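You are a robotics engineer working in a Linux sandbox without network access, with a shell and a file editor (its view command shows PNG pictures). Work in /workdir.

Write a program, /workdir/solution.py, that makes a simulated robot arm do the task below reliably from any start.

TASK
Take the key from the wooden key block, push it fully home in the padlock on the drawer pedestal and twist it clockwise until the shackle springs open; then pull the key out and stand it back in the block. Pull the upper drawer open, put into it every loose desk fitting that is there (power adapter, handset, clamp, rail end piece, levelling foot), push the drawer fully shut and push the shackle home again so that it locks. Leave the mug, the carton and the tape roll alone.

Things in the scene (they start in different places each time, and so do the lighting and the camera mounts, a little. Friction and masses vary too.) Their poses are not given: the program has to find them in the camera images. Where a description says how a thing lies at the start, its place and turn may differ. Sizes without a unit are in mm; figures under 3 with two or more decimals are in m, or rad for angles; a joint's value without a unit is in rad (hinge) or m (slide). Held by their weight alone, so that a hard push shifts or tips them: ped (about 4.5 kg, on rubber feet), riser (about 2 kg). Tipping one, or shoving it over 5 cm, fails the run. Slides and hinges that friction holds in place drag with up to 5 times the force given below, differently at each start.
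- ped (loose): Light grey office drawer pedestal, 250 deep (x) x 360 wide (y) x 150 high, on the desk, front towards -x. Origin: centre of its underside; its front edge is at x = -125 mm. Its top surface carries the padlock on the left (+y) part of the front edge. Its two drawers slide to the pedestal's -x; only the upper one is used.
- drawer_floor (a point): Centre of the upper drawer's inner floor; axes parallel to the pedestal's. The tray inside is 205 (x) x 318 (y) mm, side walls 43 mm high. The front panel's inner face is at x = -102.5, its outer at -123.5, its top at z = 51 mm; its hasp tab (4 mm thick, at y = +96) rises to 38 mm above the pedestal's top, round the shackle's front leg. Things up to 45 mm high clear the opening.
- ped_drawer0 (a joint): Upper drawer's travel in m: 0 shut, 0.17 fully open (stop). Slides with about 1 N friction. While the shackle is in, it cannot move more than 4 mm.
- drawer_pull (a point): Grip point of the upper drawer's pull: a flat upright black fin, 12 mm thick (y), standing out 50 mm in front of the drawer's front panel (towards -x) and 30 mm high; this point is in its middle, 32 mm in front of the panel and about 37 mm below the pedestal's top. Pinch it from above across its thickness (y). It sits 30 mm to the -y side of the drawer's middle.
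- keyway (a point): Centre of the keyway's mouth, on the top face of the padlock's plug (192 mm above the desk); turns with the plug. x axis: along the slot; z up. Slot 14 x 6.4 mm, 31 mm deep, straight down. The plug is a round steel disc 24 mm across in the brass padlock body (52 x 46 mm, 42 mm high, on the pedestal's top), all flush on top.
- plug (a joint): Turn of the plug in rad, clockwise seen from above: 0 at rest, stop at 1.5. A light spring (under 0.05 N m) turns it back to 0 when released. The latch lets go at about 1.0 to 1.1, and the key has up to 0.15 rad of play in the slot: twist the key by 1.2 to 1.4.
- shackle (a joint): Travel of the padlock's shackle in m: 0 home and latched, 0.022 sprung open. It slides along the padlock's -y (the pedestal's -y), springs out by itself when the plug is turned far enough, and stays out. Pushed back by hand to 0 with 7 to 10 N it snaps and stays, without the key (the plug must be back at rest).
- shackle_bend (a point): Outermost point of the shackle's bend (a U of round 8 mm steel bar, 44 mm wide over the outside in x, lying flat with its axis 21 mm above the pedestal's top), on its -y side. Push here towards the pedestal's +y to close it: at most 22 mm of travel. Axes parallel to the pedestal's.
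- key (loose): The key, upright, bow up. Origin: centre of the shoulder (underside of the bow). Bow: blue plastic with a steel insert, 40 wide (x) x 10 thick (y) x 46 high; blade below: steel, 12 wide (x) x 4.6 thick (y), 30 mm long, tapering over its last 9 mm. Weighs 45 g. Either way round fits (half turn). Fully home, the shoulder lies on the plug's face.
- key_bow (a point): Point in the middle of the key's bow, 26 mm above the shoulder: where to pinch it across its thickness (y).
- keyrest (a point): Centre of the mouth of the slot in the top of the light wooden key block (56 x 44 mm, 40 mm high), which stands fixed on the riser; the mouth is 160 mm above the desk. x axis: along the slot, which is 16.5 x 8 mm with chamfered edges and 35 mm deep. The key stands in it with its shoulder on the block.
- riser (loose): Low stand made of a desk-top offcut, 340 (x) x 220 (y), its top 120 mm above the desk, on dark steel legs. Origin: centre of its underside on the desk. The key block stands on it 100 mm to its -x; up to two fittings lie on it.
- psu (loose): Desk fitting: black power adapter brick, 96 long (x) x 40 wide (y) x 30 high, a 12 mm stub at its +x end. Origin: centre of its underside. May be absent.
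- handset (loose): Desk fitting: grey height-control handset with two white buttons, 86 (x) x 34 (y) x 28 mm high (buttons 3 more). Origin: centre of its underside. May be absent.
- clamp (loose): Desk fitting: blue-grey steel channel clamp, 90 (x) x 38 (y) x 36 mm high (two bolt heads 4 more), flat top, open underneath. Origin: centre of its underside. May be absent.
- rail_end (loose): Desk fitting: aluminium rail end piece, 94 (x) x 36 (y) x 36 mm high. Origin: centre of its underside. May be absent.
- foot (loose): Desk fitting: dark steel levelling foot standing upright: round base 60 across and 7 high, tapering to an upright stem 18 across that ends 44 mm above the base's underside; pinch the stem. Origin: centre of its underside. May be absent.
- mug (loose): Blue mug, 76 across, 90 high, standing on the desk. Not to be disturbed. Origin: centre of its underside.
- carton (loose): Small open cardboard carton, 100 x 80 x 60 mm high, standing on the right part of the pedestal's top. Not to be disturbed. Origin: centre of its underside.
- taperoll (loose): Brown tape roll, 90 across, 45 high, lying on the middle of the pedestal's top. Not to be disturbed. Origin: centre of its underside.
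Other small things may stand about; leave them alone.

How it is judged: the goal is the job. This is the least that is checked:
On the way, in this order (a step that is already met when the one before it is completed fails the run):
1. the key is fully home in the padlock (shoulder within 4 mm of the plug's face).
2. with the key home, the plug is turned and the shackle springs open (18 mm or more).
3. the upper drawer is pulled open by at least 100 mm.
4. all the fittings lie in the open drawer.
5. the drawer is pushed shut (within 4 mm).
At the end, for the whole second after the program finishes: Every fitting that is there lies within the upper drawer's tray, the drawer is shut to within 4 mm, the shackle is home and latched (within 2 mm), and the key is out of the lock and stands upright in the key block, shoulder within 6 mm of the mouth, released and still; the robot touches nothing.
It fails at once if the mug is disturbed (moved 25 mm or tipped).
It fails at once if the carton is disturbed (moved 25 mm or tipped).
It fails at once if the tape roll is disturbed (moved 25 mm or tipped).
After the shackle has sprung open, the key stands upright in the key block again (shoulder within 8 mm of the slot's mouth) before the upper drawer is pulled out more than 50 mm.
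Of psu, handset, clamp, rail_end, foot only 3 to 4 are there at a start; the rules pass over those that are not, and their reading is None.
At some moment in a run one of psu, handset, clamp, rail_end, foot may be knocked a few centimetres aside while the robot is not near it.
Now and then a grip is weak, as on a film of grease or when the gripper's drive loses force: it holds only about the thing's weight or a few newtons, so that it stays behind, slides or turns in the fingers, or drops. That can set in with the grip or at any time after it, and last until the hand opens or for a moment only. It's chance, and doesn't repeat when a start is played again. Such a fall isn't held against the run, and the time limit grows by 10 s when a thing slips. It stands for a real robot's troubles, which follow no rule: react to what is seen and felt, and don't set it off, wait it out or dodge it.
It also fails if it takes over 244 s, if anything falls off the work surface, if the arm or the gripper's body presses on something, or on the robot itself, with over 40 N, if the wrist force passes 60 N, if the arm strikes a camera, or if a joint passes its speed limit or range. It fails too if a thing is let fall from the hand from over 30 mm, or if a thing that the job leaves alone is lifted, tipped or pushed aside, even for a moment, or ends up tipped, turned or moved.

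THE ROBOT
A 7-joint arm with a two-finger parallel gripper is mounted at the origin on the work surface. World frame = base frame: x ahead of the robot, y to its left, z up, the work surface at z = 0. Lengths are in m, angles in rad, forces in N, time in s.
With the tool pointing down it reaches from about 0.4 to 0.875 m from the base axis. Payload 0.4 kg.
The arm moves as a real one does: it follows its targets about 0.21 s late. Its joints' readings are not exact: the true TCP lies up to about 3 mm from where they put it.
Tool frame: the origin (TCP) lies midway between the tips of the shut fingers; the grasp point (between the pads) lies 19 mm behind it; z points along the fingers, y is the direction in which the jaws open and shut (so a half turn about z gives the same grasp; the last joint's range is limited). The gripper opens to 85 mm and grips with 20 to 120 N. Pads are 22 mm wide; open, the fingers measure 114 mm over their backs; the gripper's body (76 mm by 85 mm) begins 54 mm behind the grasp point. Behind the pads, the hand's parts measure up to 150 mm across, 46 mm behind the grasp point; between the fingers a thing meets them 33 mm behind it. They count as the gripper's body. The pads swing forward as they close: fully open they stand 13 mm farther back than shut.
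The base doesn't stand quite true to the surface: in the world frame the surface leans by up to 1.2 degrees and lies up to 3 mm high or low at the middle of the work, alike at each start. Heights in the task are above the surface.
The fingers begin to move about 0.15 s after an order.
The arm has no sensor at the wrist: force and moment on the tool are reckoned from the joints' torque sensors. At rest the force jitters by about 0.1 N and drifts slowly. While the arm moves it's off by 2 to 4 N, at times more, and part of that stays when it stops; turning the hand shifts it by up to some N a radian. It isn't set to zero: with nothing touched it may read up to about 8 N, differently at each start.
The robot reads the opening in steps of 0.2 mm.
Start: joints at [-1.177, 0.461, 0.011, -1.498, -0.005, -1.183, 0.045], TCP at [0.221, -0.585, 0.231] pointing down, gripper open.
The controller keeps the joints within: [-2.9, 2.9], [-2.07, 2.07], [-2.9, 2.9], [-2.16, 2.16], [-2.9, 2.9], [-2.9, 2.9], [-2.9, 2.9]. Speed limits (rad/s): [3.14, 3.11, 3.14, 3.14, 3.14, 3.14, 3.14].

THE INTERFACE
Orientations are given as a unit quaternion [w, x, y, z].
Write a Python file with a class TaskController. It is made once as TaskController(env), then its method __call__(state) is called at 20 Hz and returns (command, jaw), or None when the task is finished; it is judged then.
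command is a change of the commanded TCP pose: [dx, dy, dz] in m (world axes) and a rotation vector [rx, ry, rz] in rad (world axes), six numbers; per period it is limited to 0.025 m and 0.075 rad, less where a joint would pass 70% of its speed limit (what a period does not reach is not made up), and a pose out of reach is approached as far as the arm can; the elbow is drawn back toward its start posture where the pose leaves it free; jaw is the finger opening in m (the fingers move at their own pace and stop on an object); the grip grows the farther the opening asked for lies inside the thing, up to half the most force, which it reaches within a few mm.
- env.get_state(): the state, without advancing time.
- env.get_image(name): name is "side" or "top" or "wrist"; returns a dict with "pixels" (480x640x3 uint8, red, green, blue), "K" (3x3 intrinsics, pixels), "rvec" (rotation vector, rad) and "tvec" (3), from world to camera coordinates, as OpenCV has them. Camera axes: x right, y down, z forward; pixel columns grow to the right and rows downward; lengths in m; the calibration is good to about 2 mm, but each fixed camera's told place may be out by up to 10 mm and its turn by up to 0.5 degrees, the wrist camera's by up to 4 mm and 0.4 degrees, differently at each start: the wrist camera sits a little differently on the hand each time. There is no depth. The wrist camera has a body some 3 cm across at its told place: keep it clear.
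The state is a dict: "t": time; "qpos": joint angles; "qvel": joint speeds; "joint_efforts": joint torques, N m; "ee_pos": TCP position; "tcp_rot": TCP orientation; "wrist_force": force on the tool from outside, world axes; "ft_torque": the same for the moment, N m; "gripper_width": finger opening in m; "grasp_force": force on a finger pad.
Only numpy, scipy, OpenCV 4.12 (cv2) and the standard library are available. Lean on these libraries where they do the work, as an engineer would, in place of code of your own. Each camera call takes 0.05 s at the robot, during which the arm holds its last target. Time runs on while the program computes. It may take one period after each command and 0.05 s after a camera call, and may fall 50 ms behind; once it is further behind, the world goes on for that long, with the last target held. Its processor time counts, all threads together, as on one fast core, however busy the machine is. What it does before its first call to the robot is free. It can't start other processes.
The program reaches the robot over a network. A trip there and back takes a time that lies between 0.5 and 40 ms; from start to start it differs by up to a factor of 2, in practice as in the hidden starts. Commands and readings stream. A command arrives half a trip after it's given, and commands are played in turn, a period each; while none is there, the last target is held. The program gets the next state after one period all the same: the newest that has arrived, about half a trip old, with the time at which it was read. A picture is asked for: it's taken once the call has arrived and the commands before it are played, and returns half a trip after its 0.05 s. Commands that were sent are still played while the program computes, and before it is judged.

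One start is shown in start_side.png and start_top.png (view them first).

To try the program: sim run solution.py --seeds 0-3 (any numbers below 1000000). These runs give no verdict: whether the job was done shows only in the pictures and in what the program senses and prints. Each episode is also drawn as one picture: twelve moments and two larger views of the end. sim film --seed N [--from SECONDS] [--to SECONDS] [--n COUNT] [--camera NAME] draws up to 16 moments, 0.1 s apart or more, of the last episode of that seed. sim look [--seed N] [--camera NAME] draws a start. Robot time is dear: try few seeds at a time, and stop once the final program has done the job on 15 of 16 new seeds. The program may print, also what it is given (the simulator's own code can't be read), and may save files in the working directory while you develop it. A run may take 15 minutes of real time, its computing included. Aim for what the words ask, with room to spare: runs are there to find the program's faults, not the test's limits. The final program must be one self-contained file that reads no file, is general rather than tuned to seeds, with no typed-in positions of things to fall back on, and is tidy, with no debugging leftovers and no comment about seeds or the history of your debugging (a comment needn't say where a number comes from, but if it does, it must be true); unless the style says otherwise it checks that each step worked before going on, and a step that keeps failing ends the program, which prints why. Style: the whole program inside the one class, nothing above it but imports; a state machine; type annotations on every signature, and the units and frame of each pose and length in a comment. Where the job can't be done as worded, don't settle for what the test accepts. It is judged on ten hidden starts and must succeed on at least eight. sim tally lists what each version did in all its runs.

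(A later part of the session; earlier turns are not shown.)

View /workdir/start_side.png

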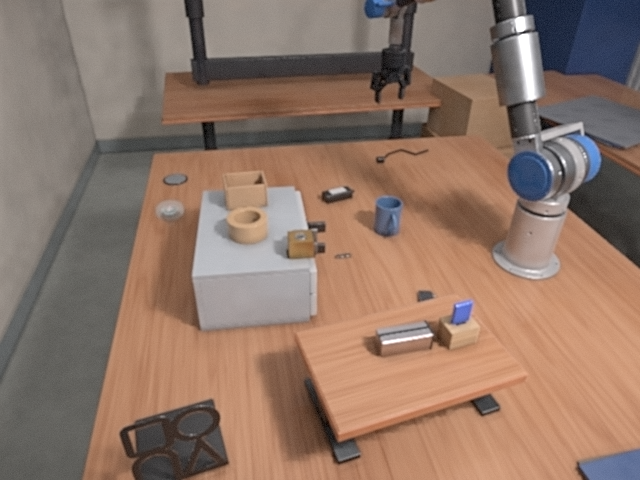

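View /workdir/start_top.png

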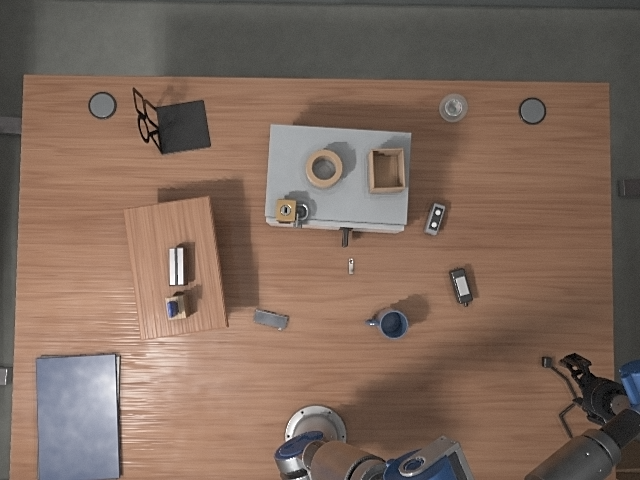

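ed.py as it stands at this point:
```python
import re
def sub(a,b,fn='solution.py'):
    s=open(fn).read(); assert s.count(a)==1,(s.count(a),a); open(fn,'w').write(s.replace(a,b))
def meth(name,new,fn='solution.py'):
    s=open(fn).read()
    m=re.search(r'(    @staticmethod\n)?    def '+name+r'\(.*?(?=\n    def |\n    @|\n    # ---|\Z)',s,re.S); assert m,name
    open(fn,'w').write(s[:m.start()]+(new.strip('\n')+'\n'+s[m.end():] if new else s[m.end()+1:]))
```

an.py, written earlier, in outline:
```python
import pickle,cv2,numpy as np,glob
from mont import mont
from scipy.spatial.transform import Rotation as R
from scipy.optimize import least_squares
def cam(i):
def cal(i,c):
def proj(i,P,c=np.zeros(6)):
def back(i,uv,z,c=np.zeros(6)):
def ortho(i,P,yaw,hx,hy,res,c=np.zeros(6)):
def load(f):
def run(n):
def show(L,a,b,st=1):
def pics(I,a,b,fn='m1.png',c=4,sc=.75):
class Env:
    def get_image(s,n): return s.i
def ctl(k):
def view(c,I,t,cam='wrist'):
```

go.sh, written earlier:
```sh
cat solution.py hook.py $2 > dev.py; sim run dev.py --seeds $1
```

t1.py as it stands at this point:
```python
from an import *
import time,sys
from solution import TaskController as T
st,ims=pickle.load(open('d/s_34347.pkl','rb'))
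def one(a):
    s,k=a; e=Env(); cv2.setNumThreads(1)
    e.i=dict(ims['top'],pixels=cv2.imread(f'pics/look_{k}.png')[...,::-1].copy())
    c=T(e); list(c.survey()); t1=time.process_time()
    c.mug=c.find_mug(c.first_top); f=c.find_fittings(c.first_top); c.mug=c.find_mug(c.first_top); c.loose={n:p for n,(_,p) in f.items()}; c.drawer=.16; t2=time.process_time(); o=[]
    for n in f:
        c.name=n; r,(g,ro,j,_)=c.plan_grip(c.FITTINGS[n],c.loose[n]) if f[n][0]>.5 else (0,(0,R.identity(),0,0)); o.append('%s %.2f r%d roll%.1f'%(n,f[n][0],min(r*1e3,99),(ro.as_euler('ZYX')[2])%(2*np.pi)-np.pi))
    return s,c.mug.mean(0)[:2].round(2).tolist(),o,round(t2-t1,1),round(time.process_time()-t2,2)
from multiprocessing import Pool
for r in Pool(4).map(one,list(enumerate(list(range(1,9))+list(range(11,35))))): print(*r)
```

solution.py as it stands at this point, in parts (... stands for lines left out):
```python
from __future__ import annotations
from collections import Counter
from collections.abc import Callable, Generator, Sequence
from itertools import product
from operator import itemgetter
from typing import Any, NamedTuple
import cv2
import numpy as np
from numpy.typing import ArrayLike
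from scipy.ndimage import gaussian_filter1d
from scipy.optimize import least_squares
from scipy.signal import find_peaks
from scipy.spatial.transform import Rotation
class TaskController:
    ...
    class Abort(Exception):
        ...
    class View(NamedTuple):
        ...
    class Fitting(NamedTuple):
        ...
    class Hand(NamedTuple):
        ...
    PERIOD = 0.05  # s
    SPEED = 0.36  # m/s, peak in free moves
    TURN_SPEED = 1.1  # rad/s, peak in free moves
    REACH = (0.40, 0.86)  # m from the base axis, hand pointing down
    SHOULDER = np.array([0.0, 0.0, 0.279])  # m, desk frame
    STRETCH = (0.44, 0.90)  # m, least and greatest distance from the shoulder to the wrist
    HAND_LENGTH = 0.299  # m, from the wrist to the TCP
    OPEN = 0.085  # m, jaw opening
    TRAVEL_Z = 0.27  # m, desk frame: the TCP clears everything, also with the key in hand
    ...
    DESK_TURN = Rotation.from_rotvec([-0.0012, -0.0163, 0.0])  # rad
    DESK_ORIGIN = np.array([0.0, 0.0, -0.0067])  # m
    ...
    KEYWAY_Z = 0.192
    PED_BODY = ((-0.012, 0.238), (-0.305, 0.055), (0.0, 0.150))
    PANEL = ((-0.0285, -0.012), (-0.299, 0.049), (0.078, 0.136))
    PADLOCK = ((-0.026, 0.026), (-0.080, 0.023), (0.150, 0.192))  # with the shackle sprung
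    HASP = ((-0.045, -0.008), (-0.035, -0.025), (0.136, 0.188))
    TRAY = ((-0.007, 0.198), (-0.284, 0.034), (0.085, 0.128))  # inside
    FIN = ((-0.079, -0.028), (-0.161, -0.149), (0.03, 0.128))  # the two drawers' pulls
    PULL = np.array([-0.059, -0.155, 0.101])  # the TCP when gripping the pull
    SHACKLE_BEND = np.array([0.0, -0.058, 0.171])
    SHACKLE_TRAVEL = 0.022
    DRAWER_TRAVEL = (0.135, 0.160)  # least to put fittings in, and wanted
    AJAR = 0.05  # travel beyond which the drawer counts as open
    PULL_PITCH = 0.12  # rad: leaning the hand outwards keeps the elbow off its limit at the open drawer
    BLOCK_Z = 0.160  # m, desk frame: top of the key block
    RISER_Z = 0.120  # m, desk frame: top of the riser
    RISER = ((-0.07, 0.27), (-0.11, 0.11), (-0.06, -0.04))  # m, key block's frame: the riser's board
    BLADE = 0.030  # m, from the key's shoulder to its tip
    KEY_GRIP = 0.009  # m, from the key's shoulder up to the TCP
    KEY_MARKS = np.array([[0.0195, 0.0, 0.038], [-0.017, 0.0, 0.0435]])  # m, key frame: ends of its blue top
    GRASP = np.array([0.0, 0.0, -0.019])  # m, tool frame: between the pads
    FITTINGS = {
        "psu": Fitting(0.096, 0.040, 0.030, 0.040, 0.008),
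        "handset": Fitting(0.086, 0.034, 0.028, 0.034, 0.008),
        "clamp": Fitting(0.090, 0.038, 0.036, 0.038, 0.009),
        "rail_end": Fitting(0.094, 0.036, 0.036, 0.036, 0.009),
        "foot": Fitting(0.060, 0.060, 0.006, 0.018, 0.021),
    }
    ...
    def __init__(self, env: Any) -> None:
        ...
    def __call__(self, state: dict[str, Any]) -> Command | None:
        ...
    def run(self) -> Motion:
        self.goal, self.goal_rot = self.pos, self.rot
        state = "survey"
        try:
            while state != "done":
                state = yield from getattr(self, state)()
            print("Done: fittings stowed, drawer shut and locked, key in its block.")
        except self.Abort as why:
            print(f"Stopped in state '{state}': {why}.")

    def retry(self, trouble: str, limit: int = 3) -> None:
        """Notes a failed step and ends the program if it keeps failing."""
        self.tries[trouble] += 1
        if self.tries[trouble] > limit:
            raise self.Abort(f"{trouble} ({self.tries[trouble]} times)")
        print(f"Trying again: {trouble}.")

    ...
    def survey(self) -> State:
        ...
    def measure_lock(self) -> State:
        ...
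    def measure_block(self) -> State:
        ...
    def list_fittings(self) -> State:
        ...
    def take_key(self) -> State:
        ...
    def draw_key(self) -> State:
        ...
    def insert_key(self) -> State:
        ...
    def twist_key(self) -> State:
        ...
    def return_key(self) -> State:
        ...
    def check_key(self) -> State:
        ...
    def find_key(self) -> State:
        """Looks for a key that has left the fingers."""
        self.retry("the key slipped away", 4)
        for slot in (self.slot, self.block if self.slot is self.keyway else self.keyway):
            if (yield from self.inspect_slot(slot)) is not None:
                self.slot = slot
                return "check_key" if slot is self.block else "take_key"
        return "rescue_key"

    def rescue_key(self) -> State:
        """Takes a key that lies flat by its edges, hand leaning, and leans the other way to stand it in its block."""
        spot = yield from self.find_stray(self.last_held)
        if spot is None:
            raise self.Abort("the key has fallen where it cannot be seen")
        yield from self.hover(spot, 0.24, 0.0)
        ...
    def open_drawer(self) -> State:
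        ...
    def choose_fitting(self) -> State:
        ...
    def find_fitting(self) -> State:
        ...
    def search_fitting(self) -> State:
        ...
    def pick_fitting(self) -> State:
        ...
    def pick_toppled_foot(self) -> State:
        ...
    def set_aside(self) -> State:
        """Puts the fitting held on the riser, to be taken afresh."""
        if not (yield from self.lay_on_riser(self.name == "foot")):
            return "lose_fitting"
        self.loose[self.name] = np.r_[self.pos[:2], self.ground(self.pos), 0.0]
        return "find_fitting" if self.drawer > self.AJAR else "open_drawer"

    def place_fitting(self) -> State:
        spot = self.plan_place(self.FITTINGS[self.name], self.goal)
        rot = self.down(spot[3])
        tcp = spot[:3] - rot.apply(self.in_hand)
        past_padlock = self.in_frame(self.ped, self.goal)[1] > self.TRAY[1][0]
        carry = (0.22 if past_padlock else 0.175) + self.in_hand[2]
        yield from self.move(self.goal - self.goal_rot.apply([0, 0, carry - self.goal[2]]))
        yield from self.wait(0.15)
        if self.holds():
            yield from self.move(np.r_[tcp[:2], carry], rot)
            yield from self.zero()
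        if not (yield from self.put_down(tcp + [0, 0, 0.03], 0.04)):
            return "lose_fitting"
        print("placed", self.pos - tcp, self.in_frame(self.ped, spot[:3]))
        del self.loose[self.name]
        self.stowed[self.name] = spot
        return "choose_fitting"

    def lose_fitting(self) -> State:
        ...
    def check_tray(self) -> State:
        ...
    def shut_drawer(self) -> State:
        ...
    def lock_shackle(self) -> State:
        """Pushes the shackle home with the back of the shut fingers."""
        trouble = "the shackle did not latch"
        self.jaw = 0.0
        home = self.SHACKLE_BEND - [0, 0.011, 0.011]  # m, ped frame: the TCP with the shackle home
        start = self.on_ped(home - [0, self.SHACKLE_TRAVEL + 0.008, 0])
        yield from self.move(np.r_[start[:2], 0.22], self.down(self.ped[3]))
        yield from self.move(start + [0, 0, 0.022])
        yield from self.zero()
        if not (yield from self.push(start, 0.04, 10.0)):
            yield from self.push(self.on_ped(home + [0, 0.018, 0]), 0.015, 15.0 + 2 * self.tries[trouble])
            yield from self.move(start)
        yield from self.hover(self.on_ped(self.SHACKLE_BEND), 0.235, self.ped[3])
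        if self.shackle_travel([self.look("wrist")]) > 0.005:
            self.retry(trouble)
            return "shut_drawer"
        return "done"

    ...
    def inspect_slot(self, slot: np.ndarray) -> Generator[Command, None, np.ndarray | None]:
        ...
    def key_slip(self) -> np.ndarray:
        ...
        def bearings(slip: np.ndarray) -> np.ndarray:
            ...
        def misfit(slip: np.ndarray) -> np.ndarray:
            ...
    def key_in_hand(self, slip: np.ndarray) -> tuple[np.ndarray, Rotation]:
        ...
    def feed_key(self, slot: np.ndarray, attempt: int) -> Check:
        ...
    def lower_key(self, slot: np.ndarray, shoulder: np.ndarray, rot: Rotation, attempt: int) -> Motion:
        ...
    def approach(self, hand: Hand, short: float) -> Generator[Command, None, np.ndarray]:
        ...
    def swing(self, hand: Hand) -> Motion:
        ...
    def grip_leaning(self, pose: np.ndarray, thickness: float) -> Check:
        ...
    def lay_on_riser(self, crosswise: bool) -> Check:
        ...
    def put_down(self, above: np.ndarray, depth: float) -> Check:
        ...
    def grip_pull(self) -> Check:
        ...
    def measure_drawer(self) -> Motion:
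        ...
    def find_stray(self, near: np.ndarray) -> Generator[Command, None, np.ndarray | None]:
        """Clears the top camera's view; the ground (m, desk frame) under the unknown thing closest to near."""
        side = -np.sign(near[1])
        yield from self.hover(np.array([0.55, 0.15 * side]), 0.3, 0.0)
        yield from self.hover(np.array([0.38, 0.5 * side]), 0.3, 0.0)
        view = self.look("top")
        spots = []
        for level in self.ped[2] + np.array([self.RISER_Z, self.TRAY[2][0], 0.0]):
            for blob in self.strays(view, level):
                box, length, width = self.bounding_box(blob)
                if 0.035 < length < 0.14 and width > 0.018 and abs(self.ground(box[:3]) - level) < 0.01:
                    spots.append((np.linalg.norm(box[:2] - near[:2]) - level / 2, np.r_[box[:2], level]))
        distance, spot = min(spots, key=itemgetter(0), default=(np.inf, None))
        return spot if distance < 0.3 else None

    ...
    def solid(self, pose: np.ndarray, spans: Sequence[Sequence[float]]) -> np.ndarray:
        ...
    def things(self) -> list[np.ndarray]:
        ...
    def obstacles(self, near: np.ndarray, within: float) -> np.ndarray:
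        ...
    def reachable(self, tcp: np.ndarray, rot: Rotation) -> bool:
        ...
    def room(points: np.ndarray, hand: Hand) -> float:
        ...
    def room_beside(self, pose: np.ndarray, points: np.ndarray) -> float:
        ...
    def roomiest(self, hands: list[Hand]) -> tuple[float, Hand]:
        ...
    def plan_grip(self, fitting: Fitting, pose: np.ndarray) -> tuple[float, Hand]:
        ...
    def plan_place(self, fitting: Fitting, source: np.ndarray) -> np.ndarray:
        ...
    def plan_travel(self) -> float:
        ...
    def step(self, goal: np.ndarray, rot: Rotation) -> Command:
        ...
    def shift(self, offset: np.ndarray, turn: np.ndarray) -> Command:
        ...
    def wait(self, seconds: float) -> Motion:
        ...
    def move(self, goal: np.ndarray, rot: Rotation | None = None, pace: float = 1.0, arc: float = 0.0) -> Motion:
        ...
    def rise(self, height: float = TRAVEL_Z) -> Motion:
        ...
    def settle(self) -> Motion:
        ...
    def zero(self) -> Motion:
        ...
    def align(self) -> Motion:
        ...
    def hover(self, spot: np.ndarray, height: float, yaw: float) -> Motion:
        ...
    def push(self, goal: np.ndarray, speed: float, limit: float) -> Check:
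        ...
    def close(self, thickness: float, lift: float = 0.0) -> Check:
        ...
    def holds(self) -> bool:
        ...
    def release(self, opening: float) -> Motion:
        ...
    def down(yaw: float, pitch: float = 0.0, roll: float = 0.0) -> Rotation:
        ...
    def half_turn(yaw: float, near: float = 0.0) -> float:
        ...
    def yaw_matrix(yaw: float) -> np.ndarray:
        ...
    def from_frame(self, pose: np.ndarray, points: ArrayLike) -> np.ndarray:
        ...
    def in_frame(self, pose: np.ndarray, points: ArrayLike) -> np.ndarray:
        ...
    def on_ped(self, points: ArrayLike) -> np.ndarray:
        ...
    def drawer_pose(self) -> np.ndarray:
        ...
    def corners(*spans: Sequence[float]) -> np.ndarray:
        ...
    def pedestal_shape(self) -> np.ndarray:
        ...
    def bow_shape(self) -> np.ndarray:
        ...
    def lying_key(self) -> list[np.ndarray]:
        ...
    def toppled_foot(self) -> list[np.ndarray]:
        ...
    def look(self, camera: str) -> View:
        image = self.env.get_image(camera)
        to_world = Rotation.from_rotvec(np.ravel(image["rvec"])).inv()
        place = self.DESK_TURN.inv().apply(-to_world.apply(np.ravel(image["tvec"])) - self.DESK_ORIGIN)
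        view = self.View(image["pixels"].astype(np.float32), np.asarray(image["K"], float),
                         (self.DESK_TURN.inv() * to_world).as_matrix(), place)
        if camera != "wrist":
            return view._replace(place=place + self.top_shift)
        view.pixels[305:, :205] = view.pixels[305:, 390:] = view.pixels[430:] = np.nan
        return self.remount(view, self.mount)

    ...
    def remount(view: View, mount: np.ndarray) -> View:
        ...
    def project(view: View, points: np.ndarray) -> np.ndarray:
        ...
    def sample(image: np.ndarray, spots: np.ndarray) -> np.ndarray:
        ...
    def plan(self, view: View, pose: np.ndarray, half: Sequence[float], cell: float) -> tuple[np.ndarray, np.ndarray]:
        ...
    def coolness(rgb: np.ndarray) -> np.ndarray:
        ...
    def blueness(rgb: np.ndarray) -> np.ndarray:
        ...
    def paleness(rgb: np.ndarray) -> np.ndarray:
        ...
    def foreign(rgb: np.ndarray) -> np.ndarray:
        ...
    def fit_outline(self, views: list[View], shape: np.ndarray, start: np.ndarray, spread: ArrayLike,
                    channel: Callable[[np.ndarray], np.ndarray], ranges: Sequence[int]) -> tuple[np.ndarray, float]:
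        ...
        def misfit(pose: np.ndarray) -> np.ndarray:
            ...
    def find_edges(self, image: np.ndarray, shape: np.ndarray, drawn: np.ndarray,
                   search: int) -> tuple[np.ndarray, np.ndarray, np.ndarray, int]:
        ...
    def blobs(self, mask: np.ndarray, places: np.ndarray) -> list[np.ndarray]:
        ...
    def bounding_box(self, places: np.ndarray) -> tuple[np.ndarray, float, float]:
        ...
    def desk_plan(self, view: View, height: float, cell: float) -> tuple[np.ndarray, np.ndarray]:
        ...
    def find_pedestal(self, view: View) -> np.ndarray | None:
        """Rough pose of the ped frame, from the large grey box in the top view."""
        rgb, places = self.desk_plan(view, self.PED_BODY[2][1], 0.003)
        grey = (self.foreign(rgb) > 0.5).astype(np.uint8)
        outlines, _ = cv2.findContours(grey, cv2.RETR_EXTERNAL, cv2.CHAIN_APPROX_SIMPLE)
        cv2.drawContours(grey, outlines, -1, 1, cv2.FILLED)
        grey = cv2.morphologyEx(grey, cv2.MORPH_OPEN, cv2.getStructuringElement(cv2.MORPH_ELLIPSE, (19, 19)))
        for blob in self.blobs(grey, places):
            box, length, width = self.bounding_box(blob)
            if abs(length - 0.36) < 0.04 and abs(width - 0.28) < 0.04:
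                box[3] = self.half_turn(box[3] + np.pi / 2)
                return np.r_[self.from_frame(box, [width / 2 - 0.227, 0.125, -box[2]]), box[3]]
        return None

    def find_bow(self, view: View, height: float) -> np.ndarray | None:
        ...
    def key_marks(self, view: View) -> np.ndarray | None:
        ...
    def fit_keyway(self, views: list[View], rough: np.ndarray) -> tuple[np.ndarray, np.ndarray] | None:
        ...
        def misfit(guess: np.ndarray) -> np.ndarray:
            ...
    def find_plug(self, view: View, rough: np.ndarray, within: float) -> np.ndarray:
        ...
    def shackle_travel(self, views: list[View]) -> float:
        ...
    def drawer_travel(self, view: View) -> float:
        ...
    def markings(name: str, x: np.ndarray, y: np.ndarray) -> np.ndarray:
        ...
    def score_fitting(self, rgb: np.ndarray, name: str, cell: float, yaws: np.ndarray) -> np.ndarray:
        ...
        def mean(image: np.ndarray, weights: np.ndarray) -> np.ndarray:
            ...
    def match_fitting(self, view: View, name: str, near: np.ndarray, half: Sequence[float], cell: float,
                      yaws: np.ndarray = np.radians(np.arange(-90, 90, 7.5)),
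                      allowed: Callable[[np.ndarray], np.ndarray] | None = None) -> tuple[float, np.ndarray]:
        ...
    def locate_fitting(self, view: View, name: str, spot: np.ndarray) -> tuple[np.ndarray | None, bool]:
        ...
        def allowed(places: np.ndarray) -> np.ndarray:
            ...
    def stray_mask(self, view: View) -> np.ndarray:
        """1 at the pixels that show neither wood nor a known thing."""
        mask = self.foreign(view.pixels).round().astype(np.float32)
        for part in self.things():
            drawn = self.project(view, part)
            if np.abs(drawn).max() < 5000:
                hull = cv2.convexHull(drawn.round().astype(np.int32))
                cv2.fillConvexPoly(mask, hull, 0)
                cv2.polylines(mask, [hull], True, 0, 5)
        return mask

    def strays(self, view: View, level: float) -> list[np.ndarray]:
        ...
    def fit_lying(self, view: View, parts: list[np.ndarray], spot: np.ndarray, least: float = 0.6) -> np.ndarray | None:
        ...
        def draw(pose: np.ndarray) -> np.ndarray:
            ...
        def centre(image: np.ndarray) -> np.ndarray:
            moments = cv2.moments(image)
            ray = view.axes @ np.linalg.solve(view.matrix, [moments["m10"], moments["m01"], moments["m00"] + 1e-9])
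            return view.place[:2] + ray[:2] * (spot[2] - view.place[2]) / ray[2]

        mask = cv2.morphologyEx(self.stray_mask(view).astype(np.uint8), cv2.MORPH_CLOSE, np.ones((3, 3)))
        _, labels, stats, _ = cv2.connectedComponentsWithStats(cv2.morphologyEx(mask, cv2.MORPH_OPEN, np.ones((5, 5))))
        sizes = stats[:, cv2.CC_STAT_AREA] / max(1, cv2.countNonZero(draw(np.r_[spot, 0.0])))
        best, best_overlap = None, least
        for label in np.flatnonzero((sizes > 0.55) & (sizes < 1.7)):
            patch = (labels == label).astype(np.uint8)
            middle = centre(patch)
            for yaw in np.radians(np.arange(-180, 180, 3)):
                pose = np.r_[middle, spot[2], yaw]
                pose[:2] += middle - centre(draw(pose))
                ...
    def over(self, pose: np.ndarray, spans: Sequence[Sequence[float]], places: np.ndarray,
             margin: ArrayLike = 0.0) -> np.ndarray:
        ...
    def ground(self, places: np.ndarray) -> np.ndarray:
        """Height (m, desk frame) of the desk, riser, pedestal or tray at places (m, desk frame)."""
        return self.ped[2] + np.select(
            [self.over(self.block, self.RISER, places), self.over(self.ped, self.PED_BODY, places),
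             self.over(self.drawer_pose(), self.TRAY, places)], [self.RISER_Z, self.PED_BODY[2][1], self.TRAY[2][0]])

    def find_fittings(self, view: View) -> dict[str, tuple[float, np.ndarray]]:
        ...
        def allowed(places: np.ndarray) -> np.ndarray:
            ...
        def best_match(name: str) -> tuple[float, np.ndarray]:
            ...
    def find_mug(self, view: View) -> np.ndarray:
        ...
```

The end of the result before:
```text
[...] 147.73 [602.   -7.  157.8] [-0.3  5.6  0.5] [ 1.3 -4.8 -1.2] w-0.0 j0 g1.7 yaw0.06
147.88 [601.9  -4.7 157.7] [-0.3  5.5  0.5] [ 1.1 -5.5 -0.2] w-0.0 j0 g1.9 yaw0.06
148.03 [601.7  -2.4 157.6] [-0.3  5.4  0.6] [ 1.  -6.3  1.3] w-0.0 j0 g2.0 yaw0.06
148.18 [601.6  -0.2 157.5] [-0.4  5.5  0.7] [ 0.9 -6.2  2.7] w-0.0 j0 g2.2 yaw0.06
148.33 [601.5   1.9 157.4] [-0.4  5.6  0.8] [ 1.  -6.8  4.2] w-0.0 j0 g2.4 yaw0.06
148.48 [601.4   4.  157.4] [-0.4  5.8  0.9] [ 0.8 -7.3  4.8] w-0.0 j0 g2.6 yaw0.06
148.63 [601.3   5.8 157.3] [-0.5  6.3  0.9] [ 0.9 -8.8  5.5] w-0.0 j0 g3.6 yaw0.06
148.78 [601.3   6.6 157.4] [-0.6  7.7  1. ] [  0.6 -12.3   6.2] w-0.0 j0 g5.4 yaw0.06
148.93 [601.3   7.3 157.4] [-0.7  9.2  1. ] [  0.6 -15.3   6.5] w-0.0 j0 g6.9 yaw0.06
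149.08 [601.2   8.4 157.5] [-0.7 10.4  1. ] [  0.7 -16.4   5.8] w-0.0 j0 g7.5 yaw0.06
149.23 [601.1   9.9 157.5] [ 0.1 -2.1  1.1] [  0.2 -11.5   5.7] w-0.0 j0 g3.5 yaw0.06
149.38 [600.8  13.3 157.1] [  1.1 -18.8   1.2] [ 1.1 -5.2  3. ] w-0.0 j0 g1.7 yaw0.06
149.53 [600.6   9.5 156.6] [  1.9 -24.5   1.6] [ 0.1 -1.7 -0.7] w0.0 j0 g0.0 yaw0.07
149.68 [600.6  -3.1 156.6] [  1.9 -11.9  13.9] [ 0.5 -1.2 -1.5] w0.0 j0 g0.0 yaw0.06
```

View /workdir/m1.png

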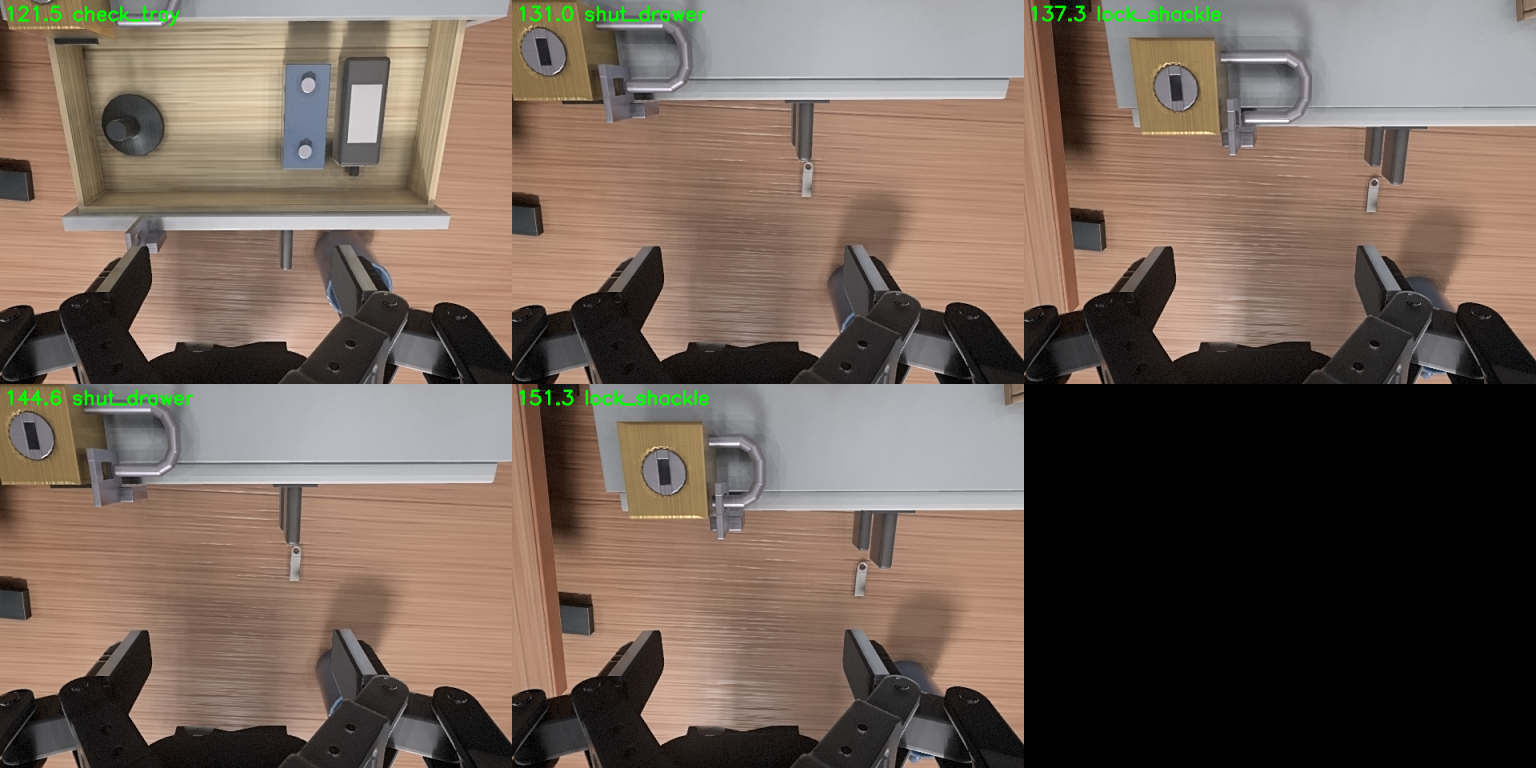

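```bash
cd /workdir; cat > e8.py <<'E'
from ed import *
sub('15.0 + 2 * self.tries[trouble]','21.0 + 2 * self.tries[trouble]')
L=[l for l in open('solution.py') if not(l.strip().startswith('print(') and not any(k in l for k in('Done:','Stopped in','Trying again')))]
open('solution.py','w').write(''.join(L))
E
python3 e8.py; head -13 inj.py > inj2.py; cat >> inj2.py <<'E'
    def plan_grip(s,f,p):
        r,h=_H.plan_grip(s,f,p)
        if s.name=='foot' and not hasattr(s,'_top'): h=h._replace(rot=s.down(-.9,-.55),tcp=h.tcp+[.002,-.003,.006])
        return r,h
    def fit_lying(s,*a):
        r=_H.fit_lying(s,*a); print('lying',r); return r
    def roomiest(s,H):
        if s._st=='rescue_key' and not hasattr(s,'_up'):
            s._up=1; H=[h for h in H if h.rot.apply([0,0,1])[2]<-.999]
        r=_H.roomiest(s,H); print('room',round(r[0],3),r[1].tcp,r[1].rot.as_euler('ZYX')); return r
    def place_fitting(s):
        if s.name=='foot' and not hasattr(s,'_top'):
            s._top=1; g=s.goal.copy()
            yield from s.rise(.2); yield from s.move(g+[0,0,.06],s.down(-.9,1.3),pace=.6); yield from s.zero(); yield from s.move(g+[0,0,.02]); yield from s.settle(); yield from s.release(.08); print('TOPPLE')
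            return 'lose_fitting'
        return (yield from _H.place_fitting(s))
E
echo "{83797:[('return_key','','y>.125')]}" > inj.txt; sed -n 11,15p inj2.py; sh go.sh 4 inj2.py; python3 -c "
from an import *
L,I,k=run(83797); pics(I,44,250,c=6,sc=.5); print(L[:,17:24].min(0),L[:,17:24].max(0))"
```

View /workdir/m1.png

```text
                s._plan.remove(p); s._open=5; print('DROP',p)
        if r is not None and s._open>0: s._open-=1; return r[0],s.pinch+.0035
        return r
    def plan_grip(s,f,p):
        r,h=_H.plan_grip(s,f,p)
seed 4: ran (53.84 s, 4.62 s of it while the program computed)
  peaks (forces smoothed over 0.04 s; joint_speed as a share of its limit): {'wrist_N': 25.79, 'joint_speed': 0.34}
  printed:
    [0.0 measure_lock] d/r_83797.pkl
    [12.4 measure_block] [15.0 list_fittings] [19.7 take_key] [24.4 draw_key] [26.5 insert_key] [35.1 twist_key] [40.6 draw_key] [42.6 return_key] DROP ('return_key', '', 'y>.125')
    Trying again: the key slipped away.
    [44.5 find_key] [47.8 rescue_key] Stopped in state 'rescue_key': the key has fallen where it cannot be seen.
    [52.5 end] 
seed 4 drawn, picture: /workdir/pics/film_22_4.png
1 run
[-1.1768  0.0076 -0.3218 -1.851  -0.0863 -1.3069 -1.0731] [ 0.8144  0.4707  0.3711 -1.4991  0.1202 -0.7413  1.4131]
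```

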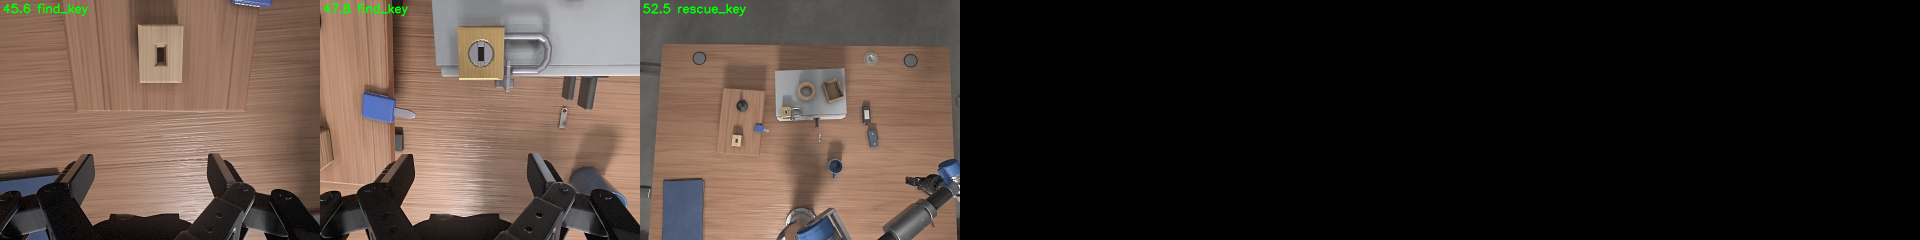

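```bash
cd /workdir; cat > e9.py <<'E'
from ed import *
sub('''                box, length, width = self.bounding_box(blob)
                if 0.035 < length < 0.14 and width > 0.018 and abs(self.ground(box[:3]) - level) < 0.01:
                    spots.append((np.linalg.norm(box[:2] - near[:2]) - level / 2, np.r_[box[:2], level]))''','''                (_, length, width), spot = self.bounding_box(blob), np.r_[blob[:, :2].mean(axis=0), level]
                if 0.035 < length < 0.14 and width > 0.018 and abs(self.ground(spot) - level) < 0.01:
                    spots.append((np.linalg.norm(spot[:2] - near[:2]) - level / 2, spot))  # higher ground hides lower''')
sub('self.over(self.block, self.RISER, places)','self.over(self.block, self.RISER, places, 0.006)')
E
python3 e9.py; sh go.sh 4 inj2.py; python3 -c "
from an import *
L,I,k=run(83797); pics(I,44,250,c=6,sc=.5); print(L[:,17:24].min(0),L[:,17:24].max(0))"
```

View /workdir/m1.png

```text
seed 4: ran (194.88 s, 5.12 s of it while the program computed)
  peaks (forces smoothed over 0.04 s; joint_speed as a share of its limit): {'wrist_N': 25.74, 'joint_speed': 0.43}
  printed:
    [0.0 measure_lock] d/r_83797.pkl
    [12.4 measure_block] [15.0 list_fittings] [19.7 take_key] [24.4 draw_key] [26.4 insert_key] [35.0 twist_key] [40.6 draw_key] [42.5 return_key] DROP ('return_key', '', 'y>.125')
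    Trying again: the key slipped away.
    [44.5 find_key] [47.8 rescue_key] lying [ 0.5163  0.2365  0.1182 -1.885 ]
    room 0.036 [0.5129 0.2261 0.1182] [1.2566 0.     3.1416]
    room 0.024 [0.5382 0.2695 0.1383] [1.447  0.     3.1416]
    Trying again: the fallen key had to be moved into the open.
    lying [ 0.5396  0.2814  0.1182 -1.6755]
    room 0.002 [0.5387 0.2727 0.1249] [1.4661 0.65   3.1416]
    room -0.007 [0.4516 0.3348 0.171 ] [ 1.5186 -0.9186 -3.1416]
    [106.0 check_key] [111.6 open_drawer] [122.0 find_fitting] room 0.067 [ 0.608  -0.358   0.0062] [0.05   0.     3.1416]
    [123.9 pick_fitting] [128.3 place_fitting] [134.2 choose_fitting] [135.0 find_fitting] room 0.09 [ 0.474  -0.392   0.0072] [0.2118 0.     3.1416]
    [136.8 pick_fitting] [141.0 place_fitting] [147.3 choose_fitting] [148.1 find_fitting] room 0.139 [0.6319 0.3224 0.1393] [0.     0.     3.1416]
    [150.6 pick_fitting] [155.1 place_fitting] TOPPLE
    Trying again: the foot slipped away.
    [161.7 lose_fitting] [162.2 find_fitting] lying [0.3744 0.2841 0.1182 0.3142]
    Trying again: the foot is seen too much from the side.
    lying None
    Trying again: the foot is not where it was expected.
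    [169.3 search_fitting] [174.6 shut_drawer] [185.6 find_fitting] lying None
    Trying again: the foot is not where it was expected.
    [188.2 search_fitting] Stopped in state 'search_fitting': the foot has fallen where it cannot be seen.
    [193.5 end] 
seed 4 drawn, picture: /workdir/pics/film_23_4.png
1 run
[-1.1768 -0.0734 -0.424  -2.1348 -0.4905 -1.7675 -2.2528] [ 0.942   1.0945  0.6323 -1.0072  1.2787 -0.5576  1.858 ]
```

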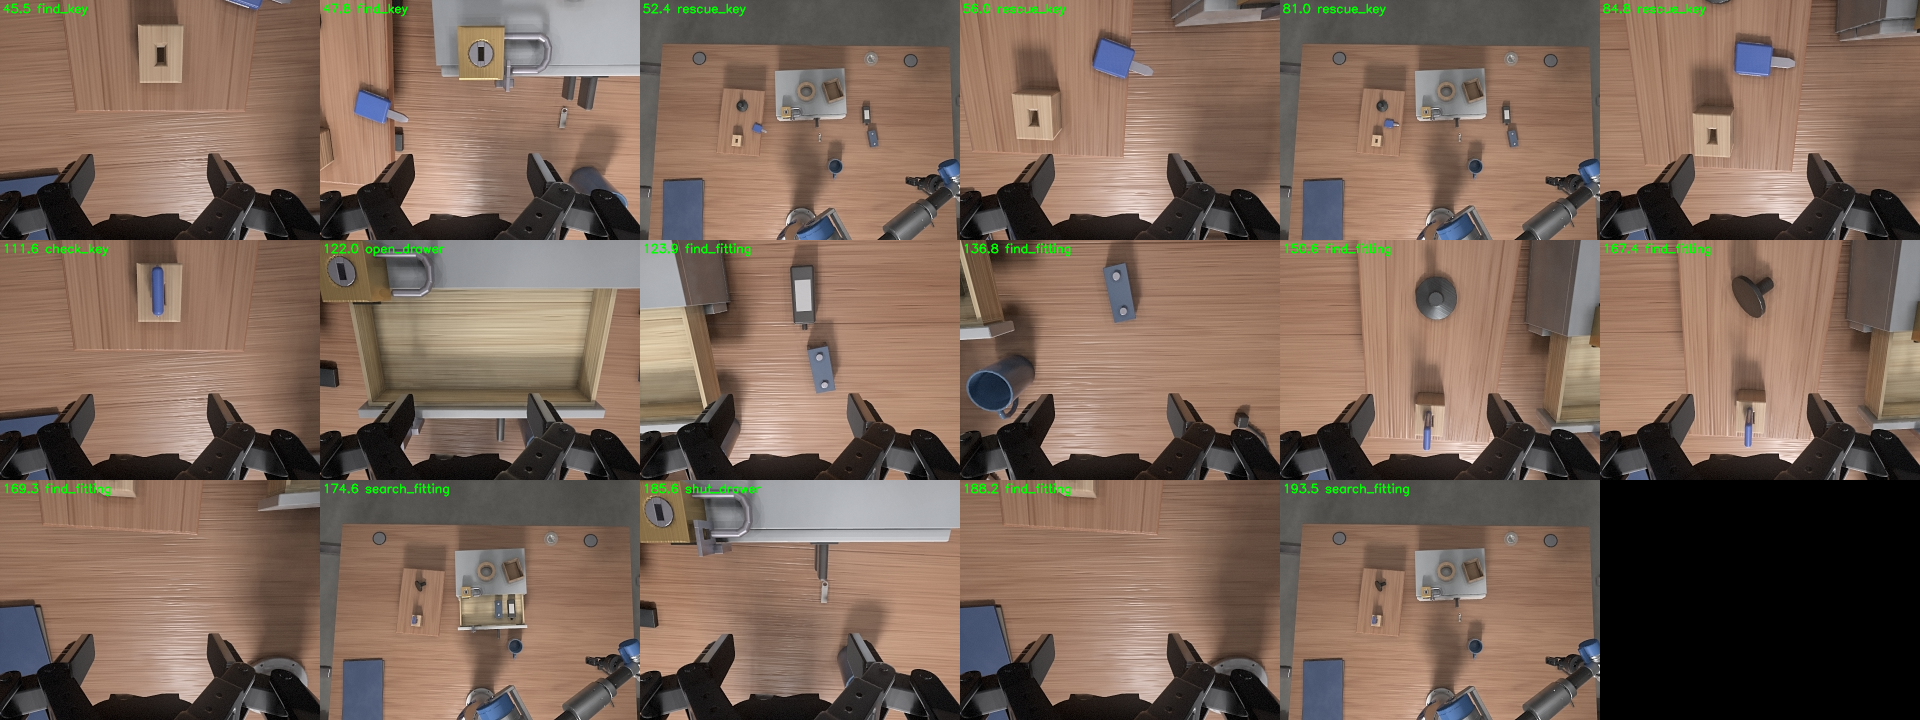

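```bash
cd /workdir; cat > e10.py <<'E'
from ed import *
sub('''        mask = self.foreign(view.pixels).round().astype(np.float32)
''','''        red = view.pixels[..., 0]
        dark = red < 0.45 * np.nanmedian(red[::4, ::4])  # dark steel mirrors the wood's colour
        mask = ((self.foreign(view.pixels) > 0.5) | dark).astype(np.float32)
''')
sub('''            middle = centre(patch)
''','''            middle = centre(patch)
            if np.linalg.norm(middle - spot[:2]) > 0.16:
                continue
''')
sub('view.pixels[305:, :205] = view.pixels[305:, 390:]','view.pixels[298:, :210] = view.pixels[298:, 390:]')
E
python3 e10.py; python3 -c "
from an import *
L,I,k=run(83797); c=ctl(k); c.drawer=0; ts=c.top_shift.copy(); c.top_shift=ts*0; c.first_top=view(c,I,0,'top'); c.top_shift=ts; list(c.list_fittings()); print([(b.mean(0).round(2)[:2],len(b)) for b in c.clutter]); c.name='foot'; c.drawer=.16; c.loose={'foot':c.loose['foot']}
v=view(c,I,167.4); print(c.locate_fitting(v,'foot',np.array([.632,.322,.118]))); t=view(c,I,174.6,'top'); print([c.bounding_box(b) for b in c.strays(t,.118)][:6])
p,_=c.locate_fitting(v,'foot',np.array([.632,.322,.118])); im=np.nan_to_num(v.pixels).astype('u1')
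for P in c.toppled_foot(): cv2.polylines(im,[cv2.convexHull(np.int32(c.project(v,c.from_frame(p,P))))],True,(0,255,0),1)
mont([im]+[np.dstack([c.stray_mask(x)*255]*3).astype('u1') for x in (v,t)],'m1.png')
"
cat > t5.py <<'E'
from an import *
from solution import TaskController as T
st,ims=pickle.load(open('d/s_34347.pkl','rb'))
def one(a):
    s,k=a; e=Env(); cv2.setNumThreads(1)
    e.i=dict(ims['top'],pixels=cv2.imread(f'pics/look_{k}.png')[...,::-1].copy())
    c=T(e); list(c.survey()); list(c.list_fittings()); tr=c.plan_travel(); c.drawer=tr; o=[]
    for n in c.loose:
        c.name=n
        try: o.append('%s%s %d'%(n,'?'*(n in c.doubtful),min(99,c.plan_grip(c.FITTINGS[n],c.loose[n])[0]*1e3)))
        except T.Abort: o.append(n+' unreachable')
    return s,round(tr,3),o,[(b.mean(0).round(2)[:2].tolist(),len(b)) for b in c.clutter if b[:,0].max()>.36 and len(b)>30]
from multiprocessing import Pool
for r in Pool(4).map(one,list(enumerate(list(range(1,9))+list(range(11,35))))): print(*r)
E
OMP_NUM_THREADS=1 python3 t5.py
```

View /workdir/m1.png

```text
[(array([0.18, 0.62]), 930), (array([ 0.21, -0.65]), 42), (array([ 0.48, -0.09]), 28), (array([ 0.23, -0.7 ]), 16)]
(None, False)
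[(array([ 0.2455, -0.609 ,  0.128 ,  0.    ]), 0.23100000619888306, 0.18000000715255737), (array([ 0.193 ,  0.5985,  0.128 , -1.5708]), 0.20099997520446777, 0.12599998712539673), (array([ 0.5215, -0.1455,  0.128 ,  0.    ]), 0.10499997437000275, 0.04499998688697815), (array([ 0.52 , -0.081,  0.128,  0.   ]), 0.09600000083446503, 0.04799998924136162), (array([ 0.6457,  0.3161,  0.128 , -1.3258]), 0.03565271943807602, 0.020372992381453514), (array([ 0.1345, -0.1455,  0.128 , -1.5708]), 0.02699999511241913, 0.009000003337860107)]
0 0.16 ['psu 45', 'rail_end 43', 'handset 37', 'foot? 2'] []
1 0.16 ['rail_end 34', 'handset 27', 'clamp 12', 'foot 20'] []
2 0.156 ['handset 80', 'clamp 7', 'foot 99'] [([0.34, 0.13], 192)]
3 0.16 ['psu 15', 'rail_end 30', 'clamp 24', 'foot 20'] [([0.36, 0.1], 200)]
4 0.15 ['psu 58', 'clamp 72', 'foot 99'] []
5 0.16 ['psu 34', 'clamp 31', 'foot 99'] [([0.34, 0.13], 212)]
6 0.16 ['rail_end 34', 'handset 32', 'clamp 41', 'foot 21'] []
7 0.16 ['rail_end 35', 'handset 29', 'clamp 34', 'foot? 6'] []
8 0.16 ['rail_end 33', 'psu 99', 'foot 19'] [([0.34, 0.14], 204)]
9 0.16 ['rail_end 28', 'handset 39', 'clamp 41'] []
10 0.16 ['rail_end 24', 'handset 51', 'foot 12'] [([0.37, 0.14], 186)]
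11 0.16 ['rail_end 31', 'handset 48', 'foot 17'] []
12 0.16 ['rail_end 32', 'clamp 59', 'handset 28', 'psu? -5', 'foot 28'] [([0.34, 0.13], 198)]
13 0.16 ['psu 34', 'rail_end 33', 'handset 26', 'foot 24'] [([0.34, 0.12], 196)]
14 0.16 ['psu 82', 'clamp 54', 'foot 99'] [([0.36, 0.13], 202)]
15 0.16 ['rail_end 33', 'psu 21', 'clamp 15', 'foot 20'] [([0.35, 0.11], 182)]
16 0.15 ['handset 31', 'clamp 36', 'foot 99'] []
17 0.16 ['rail_end 23', 'handset 31', 'clamp 41', 'foot 25'] []
18 0.16 ['handset 18', 'rail_end 32', 'foot 16'] [([0.36, 0.11], 188)]
19 0.146 ['rail_end 34', 'clamp 99', 'foot 21'] []
20 0.16 ['rail_end 34', 'clamp 54', 'foot 25'] [([0.35, 0.14], 202)]
21 0.156 ['rail_end 30', 'clamp 77', 'foot 22'] []
22 0.16 ['rail_end 33', 'clamp 27', 'handset 37', 'foot 26'] []
23 0.16 ['rail_end 31', 'clamp 86', 'foot 26'] [([0.36, 0.12], 190)]
24 0.16 ['rail_end 34', 'handset 53', 'clamp 27', 'foot 26'] []
25 0.16 ['handset 27', 'rail_end 28', 'clamp 34', 'foot 26'] [([0.35, 0.12], 176)]
26 0.16 ['rail_end 32', 'handset 25', 'psu 11', 'foot 20'] []
27 0.16 ['psu 24', 'handset 25', 'clamp 32', 'foot? 9'] [([0.35, 0.08], 44)]
28 0.16 ['rail_end 24', 'handset 29', 'clamp 29', 'foot 11'] []
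29 0.16 ['handset 45', 'rail_end 34', 'clamp 75', 'foot 15'] []
30 0.16 ['rail_end 39', 'handset 55', 'clamp 28'] []
31 0.16 ['rail_end 28', 'handset 21', 'clamp 28', 'foot 17'] []
Traceback (most recent call last):
  File "<string>", line 6, in <module>
    for P in c.toppled_foot(): cv2.polylines(im,[cv2.convexHull(np.int32(c.project(v,c.from_frame(p,P))))],True,(0,255,0),1)
                                                                                     ~~~~~~~~~~~~^^^^^
  File "/workdir/solution.py", line 918, in from_frame
    return np.asarray(points) @ self.yaw_matrix(pose[3]).T + pose[:3]
                                                ~~~~^^^
TypeError: 'NoneType' object is not subscriptable
```

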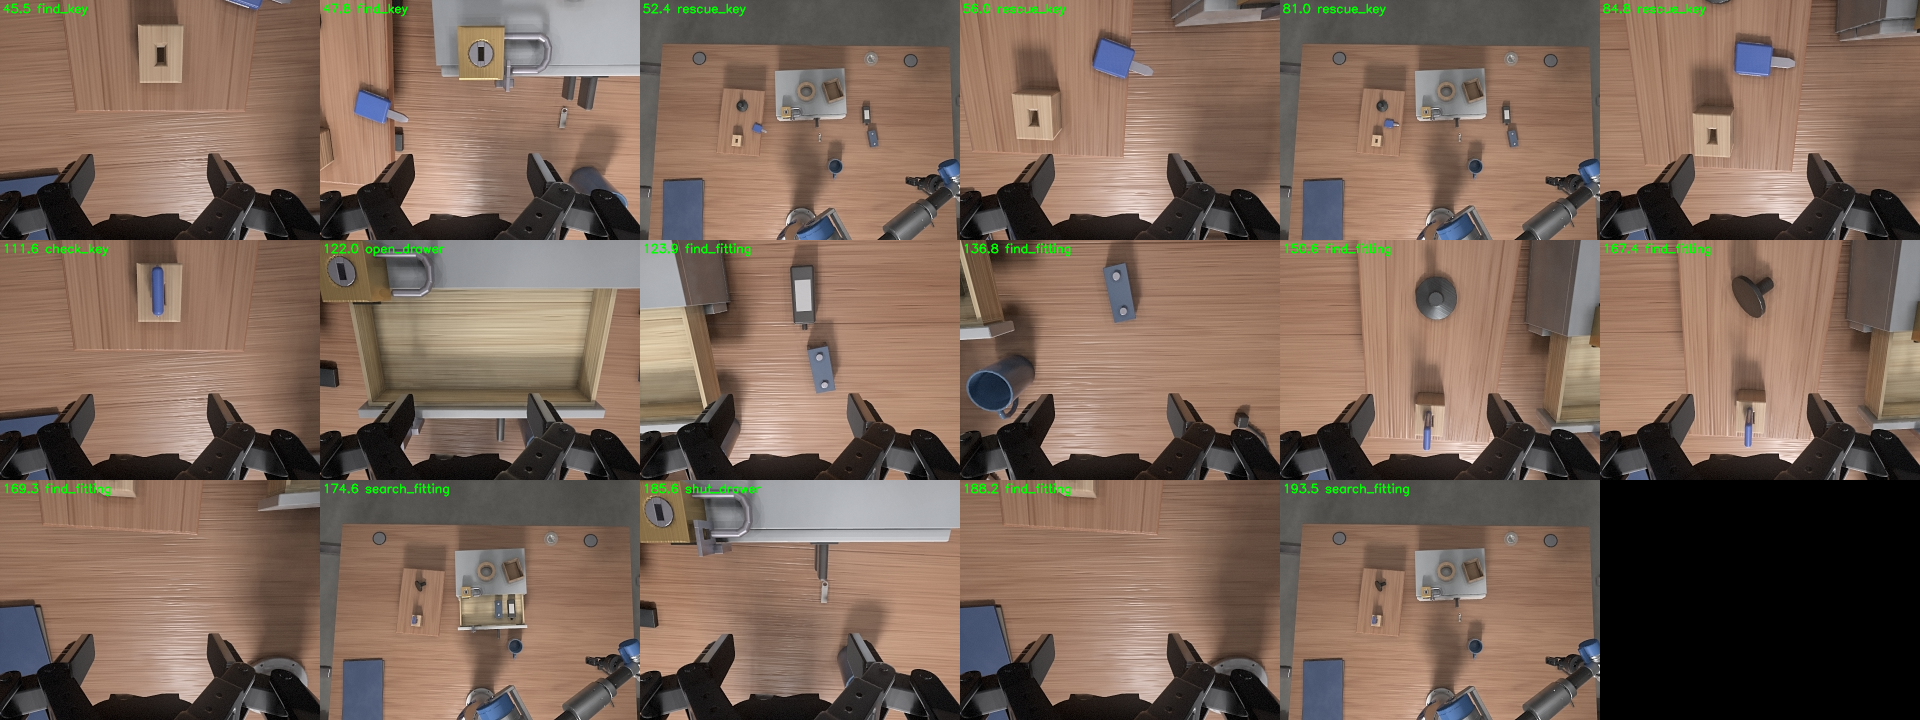

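```bash
cd /workdir; python3 -c "
from an import *
L,I,k=run(83797); c=ctl(k)
v=view(c,I,167.4); print(v.pixels[110:130:6,290:310:6],np.nanmedian(v.pixels[...,0]),v.pixels[30,290]); t=view(c,I,174.6,'top'); print(t.pixels[205:214:3,194:203:3],np.median(t.pixels[...,0]))
L,I,k=run(34347); c=ctl(k); c.drawer=0; ts=c.top_shift.copy(); c.top_shift=ts*0; c.first_top=view(c,I,0,'top'); c.top_shift=ts; list(c.list_fittings()); print(c.loose,c.block)
"
```

```text
[[[78. 61. 52.]
  [77. 61. 52.]
  [76. 61. 52.]
  [70. 56. 46.]]

 [[75. 59. 49.]
  [78. 61. 52.]
  [72. 56. 47.]
  [71. 56. 47.]]

 [[80. 63. 54.]
  [81. 65. 56.]
  [72. 56. 47.]
  [77. 62. 52.]]

 [[75. 59. 49.]
  [83. 68. 58.]
  [78. 62. 53.]
  [77. 62. 53.]]] 164.0 [123.  95.  79.]
[[[75. 64. 56.]
  [40. 32. 26.]
  [74. 62. 55.]]

 [[67. 54. 46.]
  [68. 59. 54.]
  [52. 49. 46.]]

 [[72. 58. 48.]
  [69. 57. 50.]
  [61. 56. 53.]]] 133.0
{'psu': array([ 0.532 , -0.333 , -0.0012,  0.    ]), 'handset': array([ 0.43  , -0.327 , -0.0012,  0.1309]), 'rail_end': array([ 0.4748,  0.3519,  0.1187, -0.2618]), 'foot': array([ 0.337 ,  0.153 , -0.0012,  0.    ])} [0.3698 0.3717 0.1587 0.002 ]
```

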